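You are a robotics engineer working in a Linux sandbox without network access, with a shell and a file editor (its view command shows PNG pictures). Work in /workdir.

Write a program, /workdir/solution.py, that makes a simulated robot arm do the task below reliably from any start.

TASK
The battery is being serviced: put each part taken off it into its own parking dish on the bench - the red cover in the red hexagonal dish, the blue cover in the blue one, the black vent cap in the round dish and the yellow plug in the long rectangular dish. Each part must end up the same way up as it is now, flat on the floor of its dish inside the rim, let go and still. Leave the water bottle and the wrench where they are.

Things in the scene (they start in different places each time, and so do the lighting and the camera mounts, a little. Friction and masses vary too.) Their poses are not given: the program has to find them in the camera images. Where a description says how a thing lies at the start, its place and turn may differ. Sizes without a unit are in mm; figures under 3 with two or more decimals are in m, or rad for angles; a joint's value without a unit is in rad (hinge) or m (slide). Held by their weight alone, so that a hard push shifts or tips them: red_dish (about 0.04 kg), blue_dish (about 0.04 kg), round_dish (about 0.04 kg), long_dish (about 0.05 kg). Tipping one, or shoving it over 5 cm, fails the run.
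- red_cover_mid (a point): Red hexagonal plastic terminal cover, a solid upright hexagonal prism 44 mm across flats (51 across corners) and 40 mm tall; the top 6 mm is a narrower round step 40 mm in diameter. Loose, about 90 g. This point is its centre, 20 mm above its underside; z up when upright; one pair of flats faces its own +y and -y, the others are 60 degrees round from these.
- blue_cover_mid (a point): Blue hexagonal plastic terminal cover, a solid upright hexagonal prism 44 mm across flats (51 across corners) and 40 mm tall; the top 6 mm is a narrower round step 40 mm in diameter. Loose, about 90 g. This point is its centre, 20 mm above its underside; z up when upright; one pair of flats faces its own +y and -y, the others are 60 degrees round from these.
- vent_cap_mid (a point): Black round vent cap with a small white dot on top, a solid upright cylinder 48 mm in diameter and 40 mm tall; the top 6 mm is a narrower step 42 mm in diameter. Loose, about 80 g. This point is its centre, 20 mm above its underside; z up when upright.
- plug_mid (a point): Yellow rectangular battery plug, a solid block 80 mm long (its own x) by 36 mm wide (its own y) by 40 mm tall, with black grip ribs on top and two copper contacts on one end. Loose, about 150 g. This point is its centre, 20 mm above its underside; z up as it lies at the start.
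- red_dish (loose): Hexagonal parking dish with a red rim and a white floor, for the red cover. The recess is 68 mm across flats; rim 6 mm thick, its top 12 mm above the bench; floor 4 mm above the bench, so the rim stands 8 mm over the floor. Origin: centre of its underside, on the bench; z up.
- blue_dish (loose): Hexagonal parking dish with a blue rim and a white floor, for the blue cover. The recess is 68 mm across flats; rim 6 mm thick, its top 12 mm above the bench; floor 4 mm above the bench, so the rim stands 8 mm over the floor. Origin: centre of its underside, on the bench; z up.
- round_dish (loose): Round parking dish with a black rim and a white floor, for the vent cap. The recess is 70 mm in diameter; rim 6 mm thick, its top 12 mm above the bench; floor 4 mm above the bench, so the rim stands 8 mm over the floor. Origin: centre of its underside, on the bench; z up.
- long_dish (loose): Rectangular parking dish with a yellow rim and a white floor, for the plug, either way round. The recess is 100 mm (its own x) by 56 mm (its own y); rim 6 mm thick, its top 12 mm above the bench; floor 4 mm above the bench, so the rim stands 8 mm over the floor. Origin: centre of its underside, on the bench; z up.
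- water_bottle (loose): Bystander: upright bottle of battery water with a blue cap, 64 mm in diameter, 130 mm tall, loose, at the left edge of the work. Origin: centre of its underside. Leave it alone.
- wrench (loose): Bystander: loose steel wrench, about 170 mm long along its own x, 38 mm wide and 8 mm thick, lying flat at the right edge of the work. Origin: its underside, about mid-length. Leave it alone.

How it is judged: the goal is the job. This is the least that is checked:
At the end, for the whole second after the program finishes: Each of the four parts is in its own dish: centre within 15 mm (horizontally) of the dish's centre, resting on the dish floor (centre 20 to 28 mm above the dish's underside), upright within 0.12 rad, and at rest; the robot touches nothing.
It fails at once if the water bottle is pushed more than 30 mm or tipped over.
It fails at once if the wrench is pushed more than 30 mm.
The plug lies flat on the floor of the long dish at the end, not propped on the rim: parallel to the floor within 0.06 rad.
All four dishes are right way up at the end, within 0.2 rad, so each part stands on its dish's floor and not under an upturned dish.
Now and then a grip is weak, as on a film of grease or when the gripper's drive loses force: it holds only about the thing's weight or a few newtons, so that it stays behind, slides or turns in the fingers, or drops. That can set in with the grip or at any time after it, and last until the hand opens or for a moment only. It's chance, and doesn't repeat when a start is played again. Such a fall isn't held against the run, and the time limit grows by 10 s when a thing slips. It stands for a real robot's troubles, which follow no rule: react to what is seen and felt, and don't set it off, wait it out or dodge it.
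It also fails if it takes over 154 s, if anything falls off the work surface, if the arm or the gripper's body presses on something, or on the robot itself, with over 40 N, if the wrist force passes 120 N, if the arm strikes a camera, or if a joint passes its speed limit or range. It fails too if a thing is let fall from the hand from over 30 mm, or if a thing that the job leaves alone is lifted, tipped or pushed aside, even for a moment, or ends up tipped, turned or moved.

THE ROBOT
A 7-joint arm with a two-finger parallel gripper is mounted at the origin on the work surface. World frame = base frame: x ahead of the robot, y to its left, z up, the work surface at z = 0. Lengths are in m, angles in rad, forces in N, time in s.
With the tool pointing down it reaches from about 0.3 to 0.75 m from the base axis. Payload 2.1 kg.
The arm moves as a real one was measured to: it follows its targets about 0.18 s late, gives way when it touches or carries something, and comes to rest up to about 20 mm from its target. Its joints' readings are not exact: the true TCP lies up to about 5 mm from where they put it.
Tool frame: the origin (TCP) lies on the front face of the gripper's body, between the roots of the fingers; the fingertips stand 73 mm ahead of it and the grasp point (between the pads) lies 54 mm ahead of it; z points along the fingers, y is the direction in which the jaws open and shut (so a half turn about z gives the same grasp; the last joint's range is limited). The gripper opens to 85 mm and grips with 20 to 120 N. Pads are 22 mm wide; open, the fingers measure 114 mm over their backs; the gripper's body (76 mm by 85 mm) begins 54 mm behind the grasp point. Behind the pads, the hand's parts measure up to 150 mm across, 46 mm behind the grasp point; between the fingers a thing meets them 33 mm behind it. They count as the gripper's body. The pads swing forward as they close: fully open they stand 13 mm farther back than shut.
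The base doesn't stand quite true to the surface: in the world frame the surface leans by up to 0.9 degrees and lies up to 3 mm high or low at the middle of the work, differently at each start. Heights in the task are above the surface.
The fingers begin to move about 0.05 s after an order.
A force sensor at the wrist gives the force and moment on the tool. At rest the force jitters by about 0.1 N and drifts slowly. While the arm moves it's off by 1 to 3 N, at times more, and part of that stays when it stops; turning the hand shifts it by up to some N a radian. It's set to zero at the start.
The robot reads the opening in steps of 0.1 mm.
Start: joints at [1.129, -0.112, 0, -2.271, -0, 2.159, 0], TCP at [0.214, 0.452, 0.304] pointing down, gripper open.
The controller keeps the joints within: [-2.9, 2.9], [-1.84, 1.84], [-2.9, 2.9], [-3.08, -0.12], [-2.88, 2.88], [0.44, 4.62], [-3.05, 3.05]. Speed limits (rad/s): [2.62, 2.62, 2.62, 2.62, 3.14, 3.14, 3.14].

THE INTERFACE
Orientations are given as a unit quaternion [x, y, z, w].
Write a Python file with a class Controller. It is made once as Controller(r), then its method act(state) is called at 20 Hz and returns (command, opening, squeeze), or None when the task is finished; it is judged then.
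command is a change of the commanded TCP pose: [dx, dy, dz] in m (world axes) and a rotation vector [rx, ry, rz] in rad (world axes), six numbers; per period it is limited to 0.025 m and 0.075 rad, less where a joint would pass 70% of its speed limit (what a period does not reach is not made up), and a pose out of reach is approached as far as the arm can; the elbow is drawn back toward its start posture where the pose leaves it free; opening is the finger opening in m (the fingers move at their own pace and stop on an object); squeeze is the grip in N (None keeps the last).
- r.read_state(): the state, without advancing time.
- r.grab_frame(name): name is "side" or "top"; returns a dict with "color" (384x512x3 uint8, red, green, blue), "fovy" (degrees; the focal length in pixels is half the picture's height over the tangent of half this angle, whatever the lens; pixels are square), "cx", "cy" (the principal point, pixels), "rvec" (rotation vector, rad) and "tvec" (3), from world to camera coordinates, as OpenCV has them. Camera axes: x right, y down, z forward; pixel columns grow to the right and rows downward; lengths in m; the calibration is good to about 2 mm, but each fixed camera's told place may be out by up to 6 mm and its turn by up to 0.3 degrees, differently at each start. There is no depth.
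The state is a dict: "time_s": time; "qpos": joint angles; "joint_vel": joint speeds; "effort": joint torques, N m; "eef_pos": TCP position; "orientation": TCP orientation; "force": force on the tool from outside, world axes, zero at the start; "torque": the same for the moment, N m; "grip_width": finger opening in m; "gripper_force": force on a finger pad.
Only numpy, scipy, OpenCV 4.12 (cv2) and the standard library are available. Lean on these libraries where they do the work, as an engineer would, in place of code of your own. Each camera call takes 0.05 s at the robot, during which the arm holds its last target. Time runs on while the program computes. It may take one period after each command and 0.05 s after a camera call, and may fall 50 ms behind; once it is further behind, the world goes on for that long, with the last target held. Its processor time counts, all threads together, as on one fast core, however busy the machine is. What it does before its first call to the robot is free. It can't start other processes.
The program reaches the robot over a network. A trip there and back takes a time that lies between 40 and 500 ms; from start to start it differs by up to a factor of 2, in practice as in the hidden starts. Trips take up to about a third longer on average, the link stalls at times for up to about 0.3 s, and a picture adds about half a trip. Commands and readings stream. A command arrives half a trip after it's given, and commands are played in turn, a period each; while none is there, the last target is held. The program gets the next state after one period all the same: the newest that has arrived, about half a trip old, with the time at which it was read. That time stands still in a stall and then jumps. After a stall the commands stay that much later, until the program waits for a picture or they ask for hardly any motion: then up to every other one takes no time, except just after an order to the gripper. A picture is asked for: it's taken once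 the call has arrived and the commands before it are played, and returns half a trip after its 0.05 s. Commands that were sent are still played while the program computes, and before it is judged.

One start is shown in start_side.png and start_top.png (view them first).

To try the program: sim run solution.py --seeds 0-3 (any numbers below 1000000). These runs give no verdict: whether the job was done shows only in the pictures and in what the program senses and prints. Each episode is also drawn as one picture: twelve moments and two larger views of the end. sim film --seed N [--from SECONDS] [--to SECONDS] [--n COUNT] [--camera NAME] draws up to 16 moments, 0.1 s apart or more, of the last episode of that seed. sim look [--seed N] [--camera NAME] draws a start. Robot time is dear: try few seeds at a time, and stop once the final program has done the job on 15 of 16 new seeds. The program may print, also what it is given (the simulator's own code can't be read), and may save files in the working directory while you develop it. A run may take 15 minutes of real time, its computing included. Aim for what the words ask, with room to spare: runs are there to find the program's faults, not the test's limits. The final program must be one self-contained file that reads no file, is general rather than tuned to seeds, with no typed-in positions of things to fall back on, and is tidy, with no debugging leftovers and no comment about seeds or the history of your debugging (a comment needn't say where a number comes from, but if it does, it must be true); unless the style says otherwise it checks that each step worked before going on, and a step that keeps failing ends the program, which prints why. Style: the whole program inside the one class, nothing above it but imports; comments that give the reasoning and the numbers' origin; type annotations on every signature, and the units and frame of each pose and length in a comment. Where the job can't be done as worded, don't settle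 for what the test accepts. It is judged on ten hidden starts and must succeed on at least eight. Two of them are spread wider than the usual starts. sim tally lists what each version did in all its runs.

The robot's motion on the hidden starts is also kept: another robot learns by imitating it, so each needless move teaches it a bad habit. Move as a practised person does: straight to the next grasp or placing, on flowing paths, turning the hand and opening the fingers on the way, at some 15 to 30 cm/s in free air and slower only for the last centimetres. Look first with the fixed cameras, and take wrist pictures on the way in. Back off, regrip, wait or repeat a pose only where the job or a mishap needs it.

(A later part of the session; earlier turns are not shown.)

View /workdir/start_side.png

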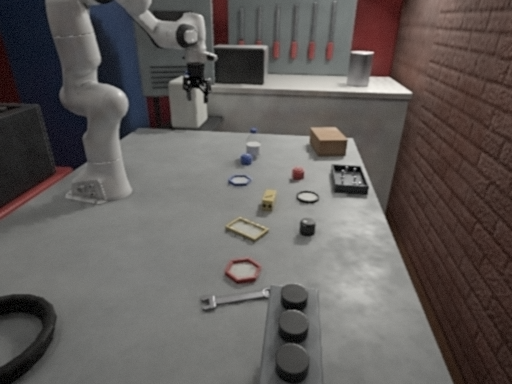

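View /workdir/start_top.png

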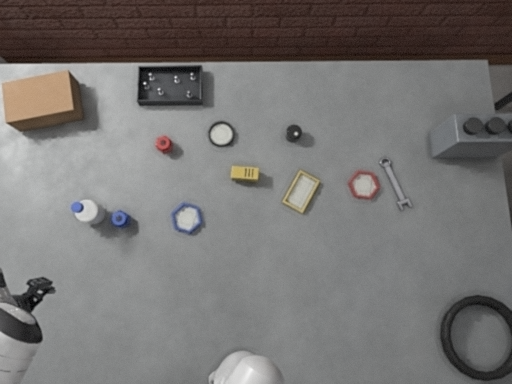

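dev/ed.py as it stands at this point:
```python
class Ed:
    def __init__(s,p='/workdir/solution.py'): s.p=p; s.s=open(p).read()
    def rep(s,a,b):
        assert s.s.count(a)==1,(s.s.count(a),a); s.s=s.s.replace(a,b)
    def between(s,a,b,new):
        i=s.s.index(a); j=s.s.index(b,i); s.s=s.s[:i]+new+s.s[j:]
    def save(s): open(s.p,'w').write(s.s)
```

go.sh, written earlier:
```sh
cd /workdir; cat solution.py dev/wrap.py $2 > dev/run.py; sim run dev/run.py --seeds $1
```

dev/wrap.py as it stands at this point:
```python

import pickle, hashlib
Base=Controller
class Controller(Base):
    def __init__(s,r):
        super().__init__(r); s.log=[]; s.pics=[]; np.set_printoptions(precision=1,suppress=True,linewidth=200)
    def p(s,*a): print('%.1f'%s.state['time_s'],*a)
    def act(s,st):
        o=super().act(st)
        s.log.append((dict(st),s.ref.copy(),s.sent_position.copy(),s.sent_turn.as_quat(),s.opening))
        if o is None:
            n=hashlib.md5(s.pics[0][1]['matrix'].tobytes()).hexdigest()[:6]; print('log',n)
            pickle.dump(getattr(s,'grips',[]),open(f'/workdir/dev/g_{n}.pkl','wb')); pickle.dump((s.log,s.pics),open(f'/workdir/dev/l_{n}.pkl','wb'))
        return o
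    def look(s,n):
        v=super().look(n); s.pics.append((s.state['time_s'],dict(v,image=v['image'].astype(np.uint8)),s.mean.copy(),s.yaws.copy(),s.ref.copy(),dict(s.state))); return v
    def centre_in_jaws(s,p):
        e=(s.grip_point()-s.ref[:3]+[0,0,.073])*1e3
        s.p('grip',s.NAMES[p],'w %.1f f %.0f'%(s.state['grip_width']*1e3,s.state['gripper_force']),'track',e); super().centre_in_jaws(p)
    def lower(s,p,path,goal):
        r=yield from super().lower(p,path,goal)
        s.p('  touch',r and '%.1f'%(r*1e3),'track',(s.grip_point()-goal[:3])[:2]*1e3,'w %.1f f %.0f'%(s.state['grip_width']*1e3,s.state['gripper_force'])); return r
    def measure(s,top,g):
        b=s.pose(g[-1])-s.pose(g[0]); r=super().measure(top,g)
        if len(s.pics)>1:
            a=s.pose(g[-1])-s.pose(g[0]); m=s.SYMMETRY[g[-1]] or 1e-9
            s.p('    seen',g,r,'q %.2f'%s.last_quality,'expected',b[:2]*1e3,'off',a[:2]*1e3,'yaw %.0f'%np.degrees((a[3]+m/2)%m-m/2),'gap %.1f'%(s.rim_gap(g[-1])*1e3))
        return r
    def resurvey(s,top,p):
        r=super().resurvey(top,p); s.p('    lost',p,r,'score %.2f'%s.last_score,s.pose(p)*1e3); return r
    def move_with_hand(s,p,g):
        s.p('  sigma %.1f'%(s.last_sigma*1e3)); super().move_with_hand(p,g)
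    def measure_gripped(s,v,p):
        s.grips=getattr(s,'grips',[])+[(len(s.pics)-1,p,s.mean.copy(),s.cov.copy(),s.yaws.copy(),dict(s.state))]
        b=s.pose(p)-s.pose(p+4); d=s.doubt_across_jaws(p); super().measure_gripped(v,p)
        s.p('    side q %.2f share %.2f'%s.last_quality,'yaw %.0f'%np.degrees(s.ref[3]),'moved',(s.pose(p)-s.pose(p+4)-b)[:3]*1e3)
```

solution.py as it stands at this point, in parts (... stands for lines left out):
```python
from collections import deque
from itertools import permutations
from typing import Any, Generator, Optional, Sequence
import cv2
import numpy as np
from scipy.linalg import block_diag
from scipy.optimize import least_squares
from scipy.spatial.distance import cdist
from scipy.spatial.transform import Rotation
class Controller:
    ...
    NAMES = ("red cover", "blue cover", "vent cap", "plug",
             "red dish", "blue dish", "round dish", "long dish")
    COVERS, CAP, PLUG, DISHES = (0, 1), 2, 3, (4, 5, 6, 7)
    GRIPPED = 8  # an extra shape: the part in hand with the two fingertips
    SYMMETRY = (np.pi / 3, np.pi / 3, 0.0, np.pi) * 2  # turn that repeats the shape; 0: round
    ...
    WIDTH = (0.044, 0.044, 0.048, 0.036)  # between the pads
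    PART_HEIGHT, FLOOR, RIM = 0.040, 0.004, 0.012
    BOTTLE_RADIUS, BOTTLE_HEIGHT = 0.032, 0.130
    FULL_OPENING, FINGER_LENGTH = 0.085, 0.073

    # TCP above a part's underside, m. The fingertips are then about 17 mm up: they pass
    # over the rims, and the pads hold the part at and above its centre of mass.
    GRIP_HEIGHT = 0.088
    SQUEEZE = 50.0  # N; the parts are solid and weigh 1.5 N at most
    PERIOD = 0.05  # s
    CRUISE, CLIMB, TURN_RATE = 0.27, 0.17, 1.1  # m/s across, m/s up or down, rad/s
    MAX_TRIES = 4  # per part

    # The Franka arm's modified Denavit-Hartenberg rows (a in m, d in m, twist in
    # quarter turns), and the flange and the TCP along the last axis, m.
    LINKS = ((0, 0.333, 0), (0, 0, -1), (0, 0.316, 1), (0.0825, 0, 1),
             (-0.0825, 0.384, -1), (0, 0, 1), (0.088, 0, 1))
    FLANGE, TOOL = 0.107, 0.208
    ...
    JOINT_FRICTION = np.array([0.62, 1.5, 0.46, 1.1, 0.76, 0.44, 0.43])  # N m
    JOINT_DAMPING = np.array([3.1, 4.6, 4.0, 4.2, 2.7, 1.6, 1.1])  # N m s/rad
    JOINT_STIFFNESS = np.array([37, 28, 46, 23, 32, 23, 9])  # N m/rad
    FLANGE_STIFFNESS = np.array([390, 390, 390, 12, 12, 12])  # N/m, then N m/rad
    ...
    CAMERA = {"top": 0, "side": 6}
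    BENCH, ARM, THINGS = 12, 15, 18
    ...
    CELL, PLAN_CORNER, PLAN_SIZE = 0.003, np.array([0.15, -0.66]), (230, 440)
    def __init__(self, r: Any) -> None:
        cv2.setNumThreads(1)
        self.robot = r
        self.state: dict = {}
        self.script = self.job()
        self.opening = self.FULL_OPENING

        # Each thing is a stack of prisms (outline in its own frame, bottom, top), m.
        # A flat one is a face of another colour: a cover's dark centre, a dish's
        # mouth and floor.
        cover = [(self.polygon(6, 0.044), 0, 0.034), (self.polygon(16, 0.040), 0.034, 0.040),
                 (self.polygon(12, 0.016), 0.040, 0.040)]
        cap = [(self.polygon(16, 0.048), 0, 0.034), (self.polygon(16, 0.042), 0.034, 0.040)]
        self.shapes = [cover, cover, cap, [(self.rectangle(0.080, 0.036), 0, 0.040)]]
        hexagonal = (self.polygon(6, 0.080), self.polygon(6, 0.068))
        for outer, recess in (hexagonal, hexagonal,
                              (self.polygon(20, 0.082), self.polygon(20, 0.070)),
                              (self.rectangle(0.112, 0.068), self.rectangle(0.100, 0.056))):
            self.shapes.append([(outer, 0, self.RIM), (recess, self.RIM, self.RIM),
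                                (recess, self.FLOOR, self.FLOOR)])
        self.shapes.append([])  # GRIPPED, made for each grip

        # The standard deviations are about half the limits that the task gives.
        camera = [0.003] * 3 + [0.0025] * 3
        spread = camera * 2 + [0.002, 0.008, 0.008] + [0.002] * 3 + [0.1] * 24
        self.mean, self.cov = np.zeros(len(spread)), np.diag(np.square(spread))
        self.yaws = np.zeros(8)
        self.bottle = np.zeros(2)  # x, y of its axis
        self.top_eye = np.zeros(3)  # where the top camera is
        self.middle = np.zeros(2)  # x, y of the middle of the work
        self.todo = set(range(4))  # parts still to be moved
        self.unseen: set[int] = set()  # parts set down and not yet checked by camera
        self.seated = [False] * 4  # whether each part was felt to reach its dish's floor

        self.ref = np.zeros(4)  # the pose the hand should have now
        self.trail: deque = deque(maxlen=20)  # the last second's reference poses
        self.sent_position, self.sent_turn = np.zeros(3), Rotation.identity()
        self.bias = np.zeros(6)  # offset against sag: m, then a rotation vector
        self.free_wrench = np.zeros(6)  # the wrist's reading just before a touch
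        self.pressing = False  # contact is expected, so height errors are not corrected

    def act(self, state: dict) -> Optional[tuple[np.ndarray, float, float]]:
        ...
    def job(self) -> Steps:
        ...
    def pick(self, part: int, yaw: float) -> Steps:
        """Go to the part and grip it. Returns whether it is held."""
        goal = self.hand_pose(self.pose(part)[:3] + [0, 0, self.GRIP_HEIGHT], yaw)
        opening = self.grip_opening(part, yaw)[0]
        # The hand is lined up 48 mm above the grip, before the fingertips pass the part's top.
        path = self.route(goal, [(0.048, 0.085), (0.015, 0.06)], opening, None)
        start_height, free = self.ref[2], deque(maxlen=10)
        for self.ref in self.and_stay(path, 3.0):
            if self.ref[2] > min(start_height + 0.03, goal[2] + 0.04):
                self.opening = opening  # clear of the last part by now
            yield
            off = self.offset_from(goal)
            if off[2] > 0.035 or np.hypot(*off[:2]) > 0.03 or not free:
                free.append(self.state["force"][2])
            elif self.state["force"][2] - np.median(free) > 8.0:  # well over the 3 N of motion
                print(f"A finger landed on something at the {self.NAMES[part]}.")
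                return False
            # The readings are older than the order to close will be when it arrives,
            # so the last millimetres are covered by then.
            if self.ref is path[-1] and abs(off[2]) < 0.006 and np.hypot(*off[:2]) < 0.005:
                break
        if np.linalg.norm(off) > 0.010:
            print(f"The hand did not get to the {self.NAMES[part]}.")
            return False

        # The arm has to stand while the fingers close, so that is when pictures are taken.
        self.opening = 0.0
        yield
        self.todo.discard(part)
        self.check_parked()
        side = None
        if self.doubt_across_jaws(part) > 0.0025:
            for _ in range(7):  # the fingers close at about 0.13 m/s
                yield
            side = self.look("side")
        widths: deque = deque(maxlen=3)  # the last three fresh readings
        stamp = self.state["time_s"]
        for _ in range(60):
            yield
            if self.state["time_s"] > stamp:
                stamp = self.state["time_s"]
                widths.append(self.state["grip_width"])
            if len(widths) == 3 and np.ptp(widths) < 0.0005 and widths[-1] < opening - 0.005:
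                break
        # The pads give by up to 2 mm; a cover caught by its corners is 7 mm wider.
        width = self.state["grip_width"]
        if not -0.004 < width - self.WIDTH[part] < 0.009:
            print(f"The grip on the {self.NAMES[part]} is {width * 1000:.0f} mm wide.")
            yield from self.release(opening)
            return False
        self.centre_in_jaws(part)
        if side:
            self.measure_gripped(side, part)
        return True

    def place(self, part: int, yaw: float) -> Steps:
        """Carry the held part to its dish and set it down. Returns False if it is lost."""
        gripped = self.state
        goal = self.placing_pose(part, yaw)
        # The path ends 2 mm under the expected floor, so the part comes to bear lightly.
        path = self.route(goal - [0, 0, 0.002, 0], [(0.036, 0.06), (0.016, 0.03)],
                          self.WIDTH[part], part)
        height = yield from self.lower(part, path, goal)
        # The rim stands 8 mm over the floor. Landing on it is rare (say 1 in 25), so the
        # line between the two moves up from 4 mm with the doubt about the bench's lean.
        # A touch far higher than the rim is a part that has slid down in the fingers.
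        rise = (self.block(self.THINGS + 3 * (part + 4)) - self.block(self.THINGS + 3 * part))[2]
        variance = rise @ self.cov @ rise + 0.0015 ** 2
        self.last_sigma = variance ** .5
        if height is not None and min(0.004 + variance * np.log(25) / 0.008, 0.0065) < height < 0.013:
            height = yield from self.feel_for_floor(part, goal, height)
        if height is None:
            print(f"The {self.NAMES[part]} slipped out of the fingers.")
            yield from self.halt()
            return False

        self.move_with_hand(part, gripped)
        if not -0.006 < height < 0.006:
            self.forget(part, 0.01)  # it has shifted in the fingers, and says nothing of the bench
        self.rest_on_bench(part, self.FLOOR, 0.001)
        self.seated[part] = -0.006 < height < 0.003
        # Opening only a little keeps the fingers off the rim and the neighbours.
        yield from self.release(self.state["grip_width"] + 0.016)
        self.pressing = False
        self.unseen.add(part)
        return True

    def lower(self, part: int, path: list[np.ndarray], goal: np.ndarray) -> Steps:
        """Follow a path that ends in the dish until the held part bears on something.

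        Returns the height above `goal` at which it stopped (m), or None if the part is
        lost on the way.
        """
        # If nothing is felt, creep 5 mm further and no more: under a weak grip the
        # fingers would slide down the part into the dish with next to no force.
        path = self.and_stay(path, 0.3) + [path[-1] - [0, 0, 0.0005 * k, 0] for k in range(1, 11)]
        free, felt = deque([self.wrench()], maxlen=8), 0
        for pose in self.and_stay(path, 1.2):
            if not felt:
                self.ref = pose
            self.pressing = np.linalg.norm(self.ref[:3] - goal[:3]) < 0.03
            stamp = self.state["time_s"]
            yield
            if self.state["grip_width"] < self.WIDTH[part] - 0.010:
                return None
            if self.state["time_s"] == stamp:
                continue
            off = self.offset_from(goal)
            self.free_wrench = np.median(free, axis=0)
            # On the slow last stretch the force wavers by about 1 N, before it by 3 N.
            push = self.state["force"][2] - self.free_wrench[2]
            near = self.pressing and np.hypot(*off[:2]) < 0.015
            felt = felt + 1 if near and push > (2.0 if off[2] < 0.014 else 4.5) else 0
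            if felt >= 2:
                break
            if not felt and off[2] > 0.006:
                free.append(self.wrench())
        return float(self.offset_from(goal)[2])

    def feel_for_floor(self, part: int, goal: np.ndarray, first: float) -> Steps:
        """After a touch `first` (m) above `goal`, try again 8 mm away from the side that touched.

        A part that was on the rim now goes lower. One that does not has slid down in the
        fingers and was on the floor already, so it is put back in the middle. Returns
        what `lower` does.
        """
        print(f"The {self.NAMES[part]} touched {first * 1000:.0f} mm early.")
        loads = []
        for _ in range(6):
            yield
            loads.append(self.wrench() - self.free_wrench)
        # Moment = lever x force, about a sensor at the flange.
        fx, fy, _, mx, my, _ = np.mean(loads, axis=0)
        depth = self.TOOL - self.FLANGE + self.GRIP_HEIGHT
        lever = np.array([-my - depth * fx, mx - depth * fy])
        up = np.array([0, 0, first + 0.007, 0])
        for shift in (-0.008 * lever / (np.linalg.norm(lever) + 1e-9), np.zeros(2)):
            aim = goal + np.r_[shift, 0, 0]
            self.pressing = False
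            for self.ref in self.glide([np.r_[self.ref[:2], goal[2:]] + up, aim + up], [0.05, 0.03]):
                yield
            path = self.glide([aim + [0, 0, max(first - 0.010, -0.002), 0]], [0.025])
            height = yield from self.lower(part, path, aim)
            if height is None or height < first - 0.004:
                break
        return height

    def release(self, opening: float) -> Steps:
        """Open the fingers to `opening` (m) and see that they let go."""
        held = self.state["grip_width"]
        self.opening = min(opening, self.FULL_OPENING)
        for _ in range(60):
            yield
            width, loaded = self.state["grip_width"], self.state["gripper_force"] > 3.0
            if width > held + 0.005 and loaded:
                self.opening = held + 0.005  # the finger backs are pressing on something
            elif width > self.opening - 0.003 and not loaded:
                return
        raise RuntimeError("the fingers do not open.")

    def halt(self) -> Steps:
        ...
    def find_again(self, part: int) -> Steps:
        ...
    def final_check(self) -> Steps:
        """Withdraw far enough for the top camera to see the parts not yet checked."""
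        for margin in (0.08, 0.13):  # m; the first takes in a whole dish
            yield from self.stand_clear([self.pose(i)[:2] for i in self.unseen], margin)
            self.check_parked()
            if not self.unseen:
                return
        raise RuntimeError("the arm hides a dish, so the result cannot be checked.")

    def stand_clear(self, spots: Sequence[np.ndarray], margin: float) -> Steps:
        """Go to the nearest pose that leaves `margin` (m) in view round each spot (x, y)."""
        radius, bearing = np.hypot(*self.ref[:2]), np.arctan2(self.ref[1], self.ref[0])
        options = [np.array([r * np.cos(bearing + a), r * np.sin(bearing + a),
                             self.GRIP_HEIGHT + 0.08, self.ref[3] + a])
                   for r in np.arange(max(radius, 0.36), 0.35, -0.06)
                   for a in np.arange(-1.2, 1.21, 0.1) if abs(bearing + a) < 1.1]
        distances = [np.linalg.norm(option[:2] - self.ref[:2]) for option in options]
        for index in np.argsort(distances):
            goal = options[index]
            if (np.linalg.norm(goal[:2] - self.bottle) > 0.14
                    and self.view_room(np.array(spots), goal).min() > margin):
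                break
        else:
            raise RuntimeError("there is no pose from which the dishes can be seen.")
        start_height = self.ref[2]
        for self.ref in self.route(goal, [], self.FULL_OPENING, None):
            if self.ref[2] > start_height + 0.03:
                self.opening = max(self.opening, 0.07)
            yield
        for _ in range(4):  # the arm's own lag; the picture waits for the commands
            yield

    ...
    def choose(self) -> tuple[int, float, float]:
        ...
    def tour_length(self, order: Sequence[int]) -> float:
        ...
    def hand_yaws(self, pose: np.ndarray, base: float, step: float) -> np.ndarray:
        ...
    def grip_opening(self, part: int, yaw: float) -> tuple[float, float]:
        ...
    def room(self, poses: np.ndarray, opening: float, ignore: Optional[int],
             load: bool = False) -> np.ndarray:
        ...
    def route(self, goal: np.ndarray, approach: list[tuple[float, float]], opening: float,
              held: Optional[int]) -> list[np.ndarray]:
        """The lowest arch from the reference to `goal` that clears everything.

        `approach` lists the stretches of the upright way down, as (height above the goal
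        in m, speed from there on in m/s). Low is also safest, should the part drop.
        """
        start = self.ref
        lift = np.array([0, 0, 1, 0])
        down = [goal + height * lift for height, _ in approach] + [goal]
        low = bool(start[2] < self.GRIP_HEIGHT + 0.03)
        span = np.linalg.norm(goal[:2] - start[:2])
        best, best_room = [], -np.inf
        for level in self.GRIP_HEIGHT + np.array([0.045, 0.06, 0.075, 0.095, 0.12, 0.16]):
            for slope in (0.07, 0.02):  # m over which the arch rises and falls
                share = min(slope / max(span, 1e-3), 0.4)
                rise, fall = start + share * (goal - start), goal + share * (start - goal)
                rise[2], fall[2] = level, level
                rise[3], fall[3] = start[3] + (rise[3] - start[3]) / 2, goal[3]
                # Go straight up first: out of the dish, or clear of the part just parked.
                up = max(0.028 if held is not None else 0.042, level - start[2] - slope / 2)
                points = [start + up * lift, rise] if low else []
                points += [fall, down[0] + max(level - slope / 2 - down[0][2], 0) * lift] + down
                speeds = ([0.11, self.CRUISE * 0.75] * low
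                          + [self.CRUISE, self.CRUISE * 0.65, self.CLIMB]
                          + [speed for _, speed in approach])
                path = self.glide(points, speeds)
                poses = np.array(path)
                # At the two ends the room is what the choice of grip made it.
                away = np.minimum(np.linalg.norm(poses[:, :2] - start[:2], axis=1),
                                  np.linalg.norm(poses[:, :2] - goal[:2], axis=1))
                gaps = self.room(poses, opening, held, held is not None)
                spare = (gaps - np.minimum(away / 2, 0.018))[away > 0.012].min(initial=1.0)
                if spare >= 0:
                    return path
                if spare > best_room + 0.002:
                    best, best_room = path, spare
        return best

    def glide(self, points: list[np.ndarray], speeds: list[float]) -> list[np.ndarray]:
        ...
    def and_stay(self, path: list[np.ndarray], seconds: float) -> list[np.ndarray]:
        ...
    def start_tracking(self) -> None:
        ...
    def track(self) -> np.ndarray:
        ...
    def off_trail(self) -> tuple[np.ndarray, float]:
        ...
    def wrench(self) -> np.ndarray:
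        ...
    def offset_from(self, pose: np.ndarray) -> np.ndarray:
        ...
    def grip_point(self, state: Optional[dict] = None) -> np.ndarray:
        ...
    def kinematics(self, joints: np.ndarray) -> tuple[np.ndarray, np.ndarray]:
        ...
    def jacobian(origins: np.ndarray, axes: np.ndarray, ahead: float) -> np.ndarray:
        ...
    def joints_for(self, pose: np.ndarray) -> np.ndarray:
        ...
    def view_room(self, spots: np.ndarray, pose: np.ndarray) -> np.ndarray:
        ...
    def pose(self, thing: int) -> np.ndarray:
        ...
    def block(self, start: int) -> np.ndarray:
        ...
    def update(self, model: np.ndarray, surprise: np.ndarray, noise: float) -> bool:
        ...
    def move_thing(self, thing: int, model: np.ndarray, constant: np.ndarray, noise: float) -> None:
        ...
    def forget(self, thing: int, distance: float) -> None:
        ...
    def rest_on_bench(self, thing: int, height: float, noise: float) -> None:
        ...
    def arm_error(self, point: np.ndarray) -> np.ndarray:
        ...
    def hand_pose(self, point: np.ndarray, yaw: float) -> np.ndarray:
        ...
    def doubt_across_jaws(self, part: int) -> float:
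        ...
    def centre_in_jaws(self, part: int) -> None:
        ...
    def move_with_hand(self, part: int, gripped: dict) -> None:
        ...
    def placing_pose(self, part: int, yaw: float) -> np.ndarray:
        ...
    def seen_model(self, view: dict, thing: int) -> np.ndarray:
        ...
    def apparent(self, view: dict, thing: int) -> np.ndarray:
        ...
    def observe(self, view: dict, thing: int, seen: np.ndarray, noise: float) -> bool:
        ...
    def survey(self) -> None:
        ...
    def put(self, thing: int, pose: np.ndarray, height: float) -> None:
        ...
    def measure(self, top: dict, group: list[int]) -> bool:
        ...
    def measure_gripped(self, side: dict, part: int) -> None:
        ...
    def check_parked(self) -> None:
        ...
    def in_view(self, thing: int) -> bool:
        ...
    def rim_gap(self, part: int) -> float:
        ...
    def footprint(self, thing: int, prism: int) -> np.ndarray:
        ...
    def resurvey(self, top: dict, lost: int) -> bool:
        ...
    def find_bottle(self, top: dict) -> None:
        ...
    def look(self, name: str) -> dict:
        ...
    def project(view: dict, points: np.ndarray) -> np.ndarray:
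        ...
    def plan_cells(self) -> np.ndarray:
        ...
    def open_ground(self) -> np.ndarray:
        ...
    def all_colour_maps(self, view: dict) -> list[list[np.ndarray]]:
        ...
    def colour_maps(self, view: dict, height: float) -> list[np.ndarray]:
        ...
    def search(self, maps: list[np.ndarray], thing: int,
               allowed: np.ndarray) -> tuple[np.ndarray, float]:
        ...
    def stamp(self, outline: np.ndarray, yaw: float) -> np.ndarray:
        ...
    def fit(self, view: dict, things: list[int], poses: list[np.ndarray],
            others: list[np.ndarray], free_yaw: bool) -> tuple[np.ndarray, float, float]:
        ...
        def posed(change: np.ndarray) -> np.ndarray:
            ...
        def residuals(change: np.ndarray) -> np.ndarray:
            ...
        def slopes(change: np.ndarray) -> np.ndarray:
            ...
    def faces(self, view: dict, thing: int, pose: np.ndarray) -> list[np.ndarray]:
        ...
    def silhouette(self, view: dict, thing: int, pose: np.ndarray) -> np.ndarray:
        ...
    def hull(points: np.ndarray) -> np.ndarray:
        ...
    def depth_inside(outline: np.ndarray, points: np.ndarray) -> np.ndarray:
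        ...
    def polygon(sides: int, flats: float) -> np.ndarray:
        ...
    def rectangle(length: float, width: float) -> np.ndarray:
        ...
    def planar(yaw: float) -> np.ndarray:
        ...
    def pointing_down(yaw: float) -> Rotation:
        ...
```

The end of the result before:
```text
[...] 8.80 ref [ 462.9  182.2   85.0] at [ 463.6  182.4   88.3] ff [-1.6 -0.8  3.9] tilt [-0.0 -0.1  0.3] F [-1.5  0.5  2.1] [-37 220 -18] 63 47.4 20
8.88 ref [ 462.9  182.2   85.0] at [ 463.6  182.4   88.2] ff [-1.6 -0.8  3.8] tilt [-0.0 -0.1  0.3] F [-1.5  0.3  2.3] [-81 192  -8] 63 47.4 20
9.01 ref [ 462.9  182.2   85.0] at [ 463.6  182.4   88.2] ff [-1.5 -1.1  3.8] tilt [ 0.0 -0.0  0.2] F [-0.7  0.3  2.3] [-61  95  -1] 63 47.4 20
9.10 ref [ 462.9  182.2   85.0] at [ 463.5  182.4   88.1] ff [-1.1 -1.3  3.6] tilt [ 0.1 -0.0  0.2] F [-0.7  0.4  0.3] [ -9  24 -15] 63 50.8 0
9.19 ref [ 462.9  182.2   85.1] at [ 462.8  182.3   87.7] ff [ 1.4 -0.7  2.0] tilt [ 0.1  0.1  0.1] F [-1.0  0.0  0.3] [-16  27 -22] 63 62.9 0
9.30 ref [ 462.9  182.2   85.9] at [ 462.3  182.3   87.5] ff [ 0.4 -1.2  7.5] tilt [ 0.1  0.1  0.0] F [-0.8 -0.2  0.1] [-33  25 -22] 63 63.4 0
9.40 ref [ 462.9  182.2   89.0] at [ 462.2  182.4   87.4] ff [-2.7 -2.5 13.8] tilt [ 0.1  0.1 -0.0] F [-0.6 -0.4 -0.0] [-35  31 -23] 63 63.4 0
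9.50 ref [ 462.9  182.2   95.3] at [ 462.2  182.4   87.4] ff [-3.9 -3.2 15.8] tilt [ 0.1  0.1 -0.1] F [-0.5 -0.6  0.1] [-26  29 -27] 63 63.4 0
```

```bash
cd /workdir/dev; cat > zz.py <<'E'
import pickle,sys,numpy as np
from scipy.spatial.transform import Rotation as R
np.set_printoptions(precision=1,suppress=True,linewidth=200)
for n in sys.argv[1:]:
    log,pics=pickle.load(open(f'l_{n}.pkl','rb')); op=np.array([l[4] for l in log]); m=pics[2][2] if len(pics)>2 else 0
    cl=np.where((op[1:]==0)&(op[:-1]>0))[0]+1; rl=np.where((op[1:]>0)&(op[:-1]==0))[0]+1
    print(n,'slope',m[13:15]*1e3)
    for a,b in list(zip(cl,rl))[:4]:
        k=a
        while log[k][0]['gripper_force']<5: k+=1
        g=lambda j:(log[j][0]['eef_pos']+R.from_quat(log[j][0]['orientation']).apply([0,0,.073]))*1e3
        tl=lambda j:np.degrees(R.from_quat(log[j][0]['orientation']).inv().apply([0,0,-1])[:2])
        zmin=min(g(j)[2] for j in range(a,k+1)); d=g(b+3)-g(k+2)
        print('   w %.0f'%(log[k+2][0]['grip_width']*1e3),'d',d[:2],'dz-4-slope %.1f'%(d[2]-4-d[:2]@m[13:15]),'lifted %.1f'%(g(k+2)[2]-zmin),'tilt',tl(k+2),tl(b+3),'T %.1f'%(log[b][0]['time_s']-log[k][0]['time_s']),'turn %.0f'%np.degrees(log[b][1][3]-log[k][1][3]))
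E
python3 zz.py cffb06 53b9a6 147d16 b3002a e5ae52 75a7d1 dca818 83a89b
```

```text
cffb06 slope [2.2 6.7]
   w 35 d [  25.2 -109.8] dz-4-slope 1.0 lifted 2.0 tilt [0.1 0. ] [-0.1 -0. ] T 2.5 turn 11
   w 43 d [ -50.6 -293.5] dz-4-slope -1.6 lifted 3.0 tilt [-0.3  0.3] [0.1 0.1] T 4.0 turn -16
   w 43 d [206.4 178. ] dz-4-slope 0.0 lifted -0.4 tilt [-0.2  0.1] [0.2 0.1] T 3.3 turn -4
   w 46 d [ 86.4 279.4] dz-4-slope -1.0 lifted -0.0 tilt [-0.1 -0.3] [0.1 0.1] T 4.3 turn 0
53b9a6 slope [-11.1   3.3]
   w 46 d [ 140.8 -202.2] dz-4-slope -0.3 lifted 3.4 tilt [-0.3  0.1] [-0.4  0.2] T 3.0 turn 0
   w 43 d [-142.7 -134.2] dz-4-slope -0.7 lifted 1.7 tilt [-0.3  0.1] [ 0.  -0.1] T 3.5 turn -30
   w 43 d [-106.1  233.5] dz-4-slope -2.8 lifted 2.5 tilt [-0.2 -0.2] [0.  0.1] T 3.6 turn -8
   w 35 d [  77.2 -508. ] dz-4-slope 4.7 lifted -0.4 tilt [-0.2  0.1] [0.2 0.4] T 3.8 turn -83
147d16 slope [-2.8  8.6]
   w 43 d [ 24.9 -89.4] dz-4-slope -1.4 lifted 3.3 tilt [-0.4  0.2] [0.1 0. ] T 2.4 turn 3
   w 43 d [-111.6  -65.7] dz-4-slope 1.4 lifted 2.0 tilt [ 0.  -0.1] [-0.  -0.1] T 2.6 turn 21
   w 46 d [-13.  226.9] dz-4-slope -0.8 lifted 0.7 tilt [0.3 0. ] [ 0.  -0.1] T 3.7 turn 0
   w 35 d [ -36.4 -147.7] dz-4-slope 0.9 lifted 2.3 tilt [-0.5  0.3] [-0.2  0.2] T 3.2 turn 44
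b3002a slope [16.7 -0.6]
   w 43 d [-161.7 -214.6] dz-4-slope -2.8 lifted 3.5 tilt [-0.1 -0. ] [-0.   0.1] T 4.1 turn 4
   w 43 d [-164.8  164.5] dz-4-slope -0.6 lifted 3.5 tilt [-0.2 -0.4] [-0.3  0.3] T 3.1 turn 19
   w 35 d [125.7 235.8] dz-4-slope 3.8 lifted 1.6 tilt [-0.1 -0.3] [0.3 0.1] T 3.0 turn 62
   w 46 d [  86.7 -642.2] dz-4-slope 2.3 lifted 1.7 tilt [-0.1 -0.2] [-0.7  0.4] T 4.4 turn 0
e5ae52 slope [-8.6 -0.2]
   w 43 d [  96.7 -279.9] dz-4-slope -1.4 lifted 3.1 tilt [0.3 0.1] [-0.1 -0.1] T 3.1 turn -1
   w 46 d [123.9 -23.6] dz-4-slope -0.2 lifted -0.1 tilt [0.1 0. ] [-0.1 -0. ] T 2.5 turn 0
   w 43 d [-295.8  282.8] dz-4-slope -3.4 lifted 2.5 tilt [-0.  -0.2] [ 0.1 -0.1] T 4.6 turn 18
   w 35 d [  37.  -197.5] dz-4-slope 2.4 lifted 0.5 tilt [-0.  -0.1] [-0.3 -0.2] T 3.4 turn -73
75a7d1 slope [ 4.2 14. ]
   w 35 d [ 154.5 -266.7] dz-4-slope 1.0 lifted 2.2 tilt [0.  0.1] [-0.2 -0. ] T 3.1 turn 13
   w 44 d [  84.5 -184.5] dz-4-slope -1.5 lifted 3.7 tilt [-0.2 -0.1] [-0.1 -0.1] T 2.8 turn -4
   w 43 d [136.9 540.9] dz-4-slope -2.1 lifted 1.6 tilt [ 0.  -0.2] [ 0.3 -0.2] T 4.7 turn 16
   w 46 d [-184.5   -7.1] dz-4-slope -0.4 lifted 0.3 tilt [ 0.  -0.1] [ 0. -0.] T 3.4 turn 0
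dca818 slope [-6.4 -3.2]
   w 47 d [ -49.7 -156.6] dz-4-slope -4.3 lifted 2.8 tilt [-0.1 -0.1] [ 0.  -0.1] T 3.7 turn 0
   w 43 d [ -65.8 -192.3] dz-4-slope -2.9 lifted 3.3 tilt [-0.3  0. ] [-0.1  0.1] T 3.2 turn 5
   w 43 d [ 17.2 270.1] dz-4-slope 0.7 lifted 1.2 tilt [-0.  -0.2] [-0.2 -0.1] T 3.3 turn -17
   w 35 d [ 11.  266.4] dz-4-slope 3.6 lifted -0.5 tilt [0.5 0.2] [-0.  0.] T 3.1 turn 46
83a89b slope [10.8  9.4]
   w 47 d [-100.3 -294.2] dz-4-slope -2.9 lifted 1.7 tilt [ 0.3 -0. ] [0.  0.1] T 3.3 turn 0
   w 35 d [-78.8 105.1] dz-4-slope 2.8 lifted 0.6 tilt [-0.1 -0.2] [-0.1  0.1] T 3.0 turn 61
   w 43 d [  26.3 -188. ] dz-4-slope -1.7 lifted 2.0 tilt [ 0.  -0.2] [-0.2 -0.1] T 2.8 turn -13
   w 44 d [  97.1 -234.3] dz-4-slope -1.3 lifted 1.5 tilt [ 0.1 -0.2] [-0.3 -0.2] T 3.0 turn -16
```

```bash
cd /workdir/dev; python3 - <<'E'
from ed import Ed
e=Ed()
e.rep("""        self.opening = 0.0
        yield
""","""        self.opening, self.pressing = 0.0, True
        yield
""")
e.rep("""            yield from self.release(opening)
""","""            yield from self.release(opening)
""")
e.rep("""        held = self.state["grip_width"]
        self.opening = min(opening, self.FULL_OPENING)
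""","""        held = self.state["grip_width"]
        self.opening = min(opening, self.FULL_OPENING)
""")
e.rep("""            elif width > self.opening - 0.003 and not loaded:
""","""            elif width > self.opening - 0.003 and not loaded:
                self.pressing = False
""")
e.rep("        self.pressing = False\n        self.unseen.add(part)","        self.unseen.add(part)")
e.between("        gripped = self.state\n","        if height is None:\n            print",'''        gripped = self.state
        if part == self.PLUG:  # in trials it touched down 2.5 mm sooner than the others
            self.move_thing(part, self.block(self.THINGS + 3 * part), np.array([0, 0, -0.0025]), 0.001)
        goal = self.placing_pose(part, yaw)
        path = self.route(goal, [(0.036, 0.06), (0.016, 0.03)], self.WIDTH[part], part)
        height = yield from self.lower(part, path, goal)
        # The rim stands 8 mm over the floor, but landing on it is rare, so the line between
        # the two is drawn above the middle. A touch far higher than the rim is a part
        # that has slid down in the fingers.
        if height is not None and self.EARLY < height < 0.013:
            height = yield from self.feel_for_floor(part, goal, height)
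''')
e.between("        if not -0.006 < height < 0.006:","        # Opening only a little",'''        self.seated[part] = abs(height) < self.EARLY
        if not self.seated[part]:
            self.forget(part, 0.01)  # it has shifted in the fingers, and says nothing of the bench
        self.rest_on_bench(part, self.FLOOR, 0.001)
''')
e.rep("    SQUEEZE = 50.0","    EARLY = 0.0055  # m; a part that touches down this much too soon may be on the rim\n    SQUEEZE = 50.0")
e.between("        # If nothing is felt, creep","        free, felt = deque",'''        # Until something is felt the path creeps on, by 8 mm and no more: under a weak grip
        # the fingers would slide down the part into the dish with next to no force.
        creep = np.clip(np.arange(len(path) + 8) - len(path) + 9, 0, 16) * 0.0005
        path = list(np.array(self.and_stay(path, 0.4)) - np.outer(creep, [0, 0, 1, 0]))
''')
e.rep("max(first - 0.010, -0.002), 0]], [0.025])","max(first - 0.008, 0.0), 0]], [0.025])")
e.between("                rise[2], fall[2] = level, level","                poses = np.array(path)",'''                rise[2], fall[2] = level, level
                # Go straight up first: out of the dish, or clear of the part just parked.
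                up = max(0.028 if held is not None else 0.042, level - start[2] - slope / 2)
                over = down[0] + max(level - slope / 2 - down[0][2], 0) * lift
                arch = np.array([start + up * lift, rise, fall, over] if low else [start, fall, over])
                speeds = self.CRUISE * np.array([0.75, 1.0, 0.65][-len(arch) + 1:])
                # The hand turns evenly along the arch, which is slowed if that takes longer.
                times = np.cumsum(np.linalg.norm(np.diff(arch[:, :3], axis=0), axis=1) / speeds) + 1e-6
                arch[:, 3] = start[3] + (goal[3] - start[3]) * np.r_[0, times] / times[-1]
                speeds /= max(1, abs(goal[3] - start[3]) / self.TURN_RATE / times[-1])
                path = self.glide(list(arch) + down,
                                  [self.CLIMB, *speeds, self.CLIMB] + [speed for _, speed in approach])
''')
e.rep("0.27, 0.17, 1.1  #","0.27, 0.12, 1.2  #")
e.between("        for margin in (0.08, 0.13)","            self.check_parked()",'''        for margin in (0.015, 0.07):  # m kept in view around the dishes
            yield from self.stand_clear(np.vstack([self.footprint(i + 4, 0) for i in self.unseen]), margin)
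''')
e.rep("def stand_clear(self, spots: Sequence[np.ndarray]","def stand_clear(self, spots: np.ndarray"); e.rep("np.array(spots), goal","spots, goal")
e.save()
w=Ed('wrap.py'); w.between("    def move_with_hand","    def measure_gripped",""); w.save()
E
cat > drop.py <<'E'

Base2=Controller
class Controller(Base2):
    """drops each part once, at some point of the carry"""
    dropped=(); cnt=None
    def lower(s,p,path,goal):
        if p not in s.dropped:
            s.dropped+=(p,); rng=np.random.default_rng(int(goal[0]*1e6)); s.cnt=int(rng.uniform(5,len(path)-12)); s.p('will drop',s.NAMES[p],s.cnt,len(path))
        return (yield from super().lower(p,path,goal))
    def act(s,st):
        o=super().act(st)
        if o is not None and s.cnt is not None:
            s.cnt-=1
            if s.cnt<0 and s.opening==0: o=(o[0],s.WIDTH[s.dropped[-1]]+.006,o[2])
            if s.cnt<-4: s.cnt=None
        return o
E
OMP_NUM_THREADS=1 python3 trk.py "[{}]"; sh go.sh 8-10 dev/drop.py
```

```text
{} pick [2.3 1.7 1.  2.4] [6.4 5.  2.7 5.9] place [1.8 1.3 1.  2.9] [4.6 3.  4.3 7.8]
seed 8: stopped at 8.89 s: the program stopped with an error, or used up its computing time (8.89 s, 0.63 s of it while the program computed)
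  peaks (forces smoothed over 0.04 s; joint_speed as a share of its limit): {'wrist_N': 8.65, 'joint_speed': 0.45}
  printed:
    Traceback (most recent call last):
      File "/workdir/dev/run.py", line 1118, in act
        o=super().act(st)
      File "/workdir/dev/run.py", line 1082, in act
        o=super().act(st)
      File "/workdir/dev/run.py", line 116, in act
        next(self.script)
        ~~~~^^^^^^^^^^^^^
      File "/workdir/dev/run.py", line 139, in job
        yield from self.find_again(part)
      File "/workdir/dev/run.py", line 317, in find_again
        if self.resurvey(self.look("top"), part):
           ~~~~~~~~~~~~~^^^^^^^^^^^^^^^^^^^^^^^^
      File "/workdir/dev/run.py", line 1103, in resurvey
        r=super().resurvey(top,p); s.p('    lost',p,r,'score %.2f'%s.last_score,s.pose(p)*1e3); return r
      File "/workdir/dev/run.py", line 865, in resurvey
        self.measure(top, [dish])
        ~~~~~~~~~~~~^^^^^^^^^^^^^
      File "/workdir/dev/run.py", line 1100, in measure
        s.p('    seen',g,r,'q %.2f'%s.last_quality,'expected',b[:2]*1e3,'off',a[:2]*1e3,'yaw %.0f'%np.degrees((a[3]+m/2)%m-m/2),'gap %.1f'%(s.rim_gap(g[-1])*1e3))
                                                                                                                                            ~~~~~~~~~^^^^^^^
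      File "/workdir/dev/run.py", line 826, in rim_gap
        return float(self.depth_inside(self.footprint(part + 4, 1), self.footprint(part, 0)).min())
                                       ~~~~~~~~~~~~~~^^^^^^^^^^^^^
      File "/workdir/dev/run.py", line 829, in footprint
        pose = self.pose(thing)
      File "/workdir/dev/run.py", line 621, in pose
        return np.r_[self.block(self.THINGS + 3 * thing) @ self.mean, self.yaws[thing]]
                                                                      ~~~~~~~~~^^^^^^^
    IndexError: index 9 is out of bounds for axis 0 with size 8
    5.7 grip plug w 35.2 f 51 track [-1.   1.6 -4.1]
    5.7     side q 0.76 share 0.66 yaw 133 moved [-4.3 -3.3  0. ]
    5.7 will drop plug 9 60
    6.8   touch None track [-221.   -77.3] w 17.4 f 0
    The plug slipped out of the fingers.
    8.5     seen [0] True q 0.87 expected [0. 0.] off [0. 0.] yaw 0 gap -514.8
    8.5     seen [2] True q 0.58 expected [0. 0.] off [0. 0.] yaw 0 gap -266.9
    8.5     seen [3] True q 0.81 expected [0. 0.] off [0. 0.] yaw 0 gap -246.5
seed 9: stopped at 8.80 s: the program stopped with an error, or used up its computing time (8.8 s, 0.7 s of it while the program computed)
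  peaks (forces smoothed over 0.04 s; joint_speed as a share of its limit): {'wrist_N': 9.01, 'joint_speed': 0.29}
  printed:
    Traceback (most recent call last):
      File "/workdir/dev/run.py", line 1118, in act
        o=super().act(st)
      File "/workdir/dev/run.py", line 1082, in act
        o=super().act(st)
      File "/workdir/dev/run.py", line 116, in act
        next(self.script)
        ~~~~^^^^^^^^^^^^^
      File "/workdir/dev/run.py", line 139, in job
        yield from self.find_again(part)
      File "/workdir/dev/run.py", line 317, in find_again
        if self.resurvey(self.look("top"), part):
           ~~~~~~~~~~~~~^^^^^^^^^^^^^^^^^^^^^^^^
      File "/workdir/dev/run.py", line 1103, in resurvey
        r=super().resurvey(top,p); s.p('    lost',p,r,'score %.2f'%s.last_score,s.pose(p)*1e3); return r
      File "/workdir/dev/run.py", line 865, in resurvey
        self.measure(top, [dish])
        ~~~~~~~~~~~~^^^^^^^^^^^^^
      File "/workdir/dev/run.py", line 1100, in measure
        s.p('    seen',g,r,'q %.2f'%s.last_quality,'expected',b[:2]*1e3,'off',a[:2]*1e3,'yaw %.0f'%np.degrees((a[3]+m/2)%m-m/2),'gap %.1f'%(s.rim_gap(g[-1])*1e3))
                                                                                                                                            ~~~~~~~~~^^^^^^^
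      File "/workdir/dev/run.py", line 826, in rim_gap
        return float(self.depth_inside(self.footprint(part + 4, 1), self.footprint(part, 0)).min())
                                       ~~~~~~~~~~~~~~^^^^^^^^^^^^^
      File "/workdir/dev/run.py", line 829, in footprint
        pose = self.pose(thing)
      File "/workdir/dev/run.py", line 621, in pose
        return np.r_[self.block(self.THINGS + 3 * thing) @ self.mean, self.yaws[thing]]
                                                                      ~~~~~~~~~^^^^^^^
    IndexError: index 8 is out of bounds for axis 0 with size 8
    5.5 grip vent cap w 46.3 f 52 track [ 1.   1.2 -1.9]
    5.5     side q 0.65 share 0.59 yaw 80 moved [-2.1  1.2  0.4]
    5.5 will drop vent cap 6 47
    6.6   touch None track [ 18.5 -97. ] w 29.5 f 0
    The vent cap slipped out of the fingers.
    8.2     seen [0] True q 0.90 expected [0. 0.] off [0. 0.] yaw 0 gap -160.1
    8.2     seen [1] True q 0.90 expected [0. 0.] off [0. 0.] yaw 0 gap -284.1
    8.2     seen [2] True q 0.61 expected [0. 0.] off [0. 0.] yaw 0 gap -120.2
    8.2     seen [3] True q 0.80 expected [0. 0.] off [0. 0.] yaw 0 gap -119.5
seed 10: stopped at 10.93 s: the program stopped with an error, or used up its computing time (10.93 s, 0.67 s of it while the program computed)
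  peaks (forces smoothed over 0.04 s; joint_speed as a share of its limit): {'wrist_N': 33.91, 'joint_speed': 0.25}
  printed:
    Traceback (most recent call last):
      File "/workdir/dev/run.py", line 1118, in act
        o=super().act(st)
      File "/workdir/dev/run.py", line 1082, in act
        o=super().act(st)
      File "/workdir/dev/run.py", line 116, in act
        next(self.script)
        ~~~~^^^^^^^^^^^^^
      File "/workdir/dev/run.py", line 139, in job
        yield from self.find_again(part)
      File "/workdir/dev/run.py", line 317, in find_again
        if self.resurvey(self.look("top"), part):
           ~~~~~~~~~~~~~^^^^^^^^^^^^^^^^^^^^^^^^
      File "/workdir/dev/run.py", line 1103, in resurvey
        r=super().resurvey(top,p); s.p('    lost',p,r,'score %.2f'%s.last_score,s.pose(p)*1e3); return r
      File "/workdir/dev/run.py", line 865, in resurvey
        self.measure(top, [dish])
        ~~~~~~~~~~~~^^^^^^^^^^^^^
      File "/workdir/dev/run.py", line 1100, in measure
        s.p('    seen',g,r,'q %.2f'%s.last_quality,'expected',b[:2]*1e3,'off',a[:2]*1e3,'yaw %.0f'%np.degrees((a[3]+m/2)%m-m/2),'gap %.1f'%(s.rim_gap(g[-1])*1e3))
                                                                                                                                            ~~~~~~~~~^^^^^^^
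      File "/workdir/dev/run.py", line 826, in rim_gap
        return float(self.depth_inside(self.footprint(part + 4, 1), self.footprint(part, 0)).min())
                                       ~~~~~~~~~~~~~~^^^^^^^^^^^^^
      File "/workdir/dev/run.py", line 829, in footprint
        pose = self.pose(thing)
      File "/workdir/dev/run.py", line 621, in pose
        return np.r_[self.block(self.THINGS + 3 * thing) @ self.mean, self.yaws[thing]]
                                                                      ~~~~~~~~~^^^^^^^
    IndexError: index 8 is out of bounds for axis 0 with size 8
    5.5 grip vent cap w 46.4 f 52 track [ 0.   1.4 -2.2]
    5.5     side q 0.73 share 0.55 yaw 80 moved [0. 0. 0.]
    5.5 will drop vent cap 36 64
    8.1   touch None track [-0.6  3.8] w 33.3 f 42
    The vent cap slipped out of the fingers.
    10.4     seen [0] True q 0.88 expected [0. 0.] off [0. 0.] yaw 0 gap -309.3
    10.4     seen [1] True q 0.86 expected [0. 0.] off [0. 0.] yaw 0 gap -262.2
    10.4     seen [6, 2] True q 0.58 expected [10.2 14.1] off [-0.9 11.2] yaw 0 gap -0.4
    10.4     seen [3] True q 0.82 expected [0. 0.] off [0. 0.] yaw 0 gap -332.8
seed 8 drawn, picture: /workdir/pics/film_24_8.png
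seed 9 drawn, picture: /workdir/pics/film_24_9.png
seed 10 drawn, picture: /workdir/pics/film_24_10.png
3 run
```

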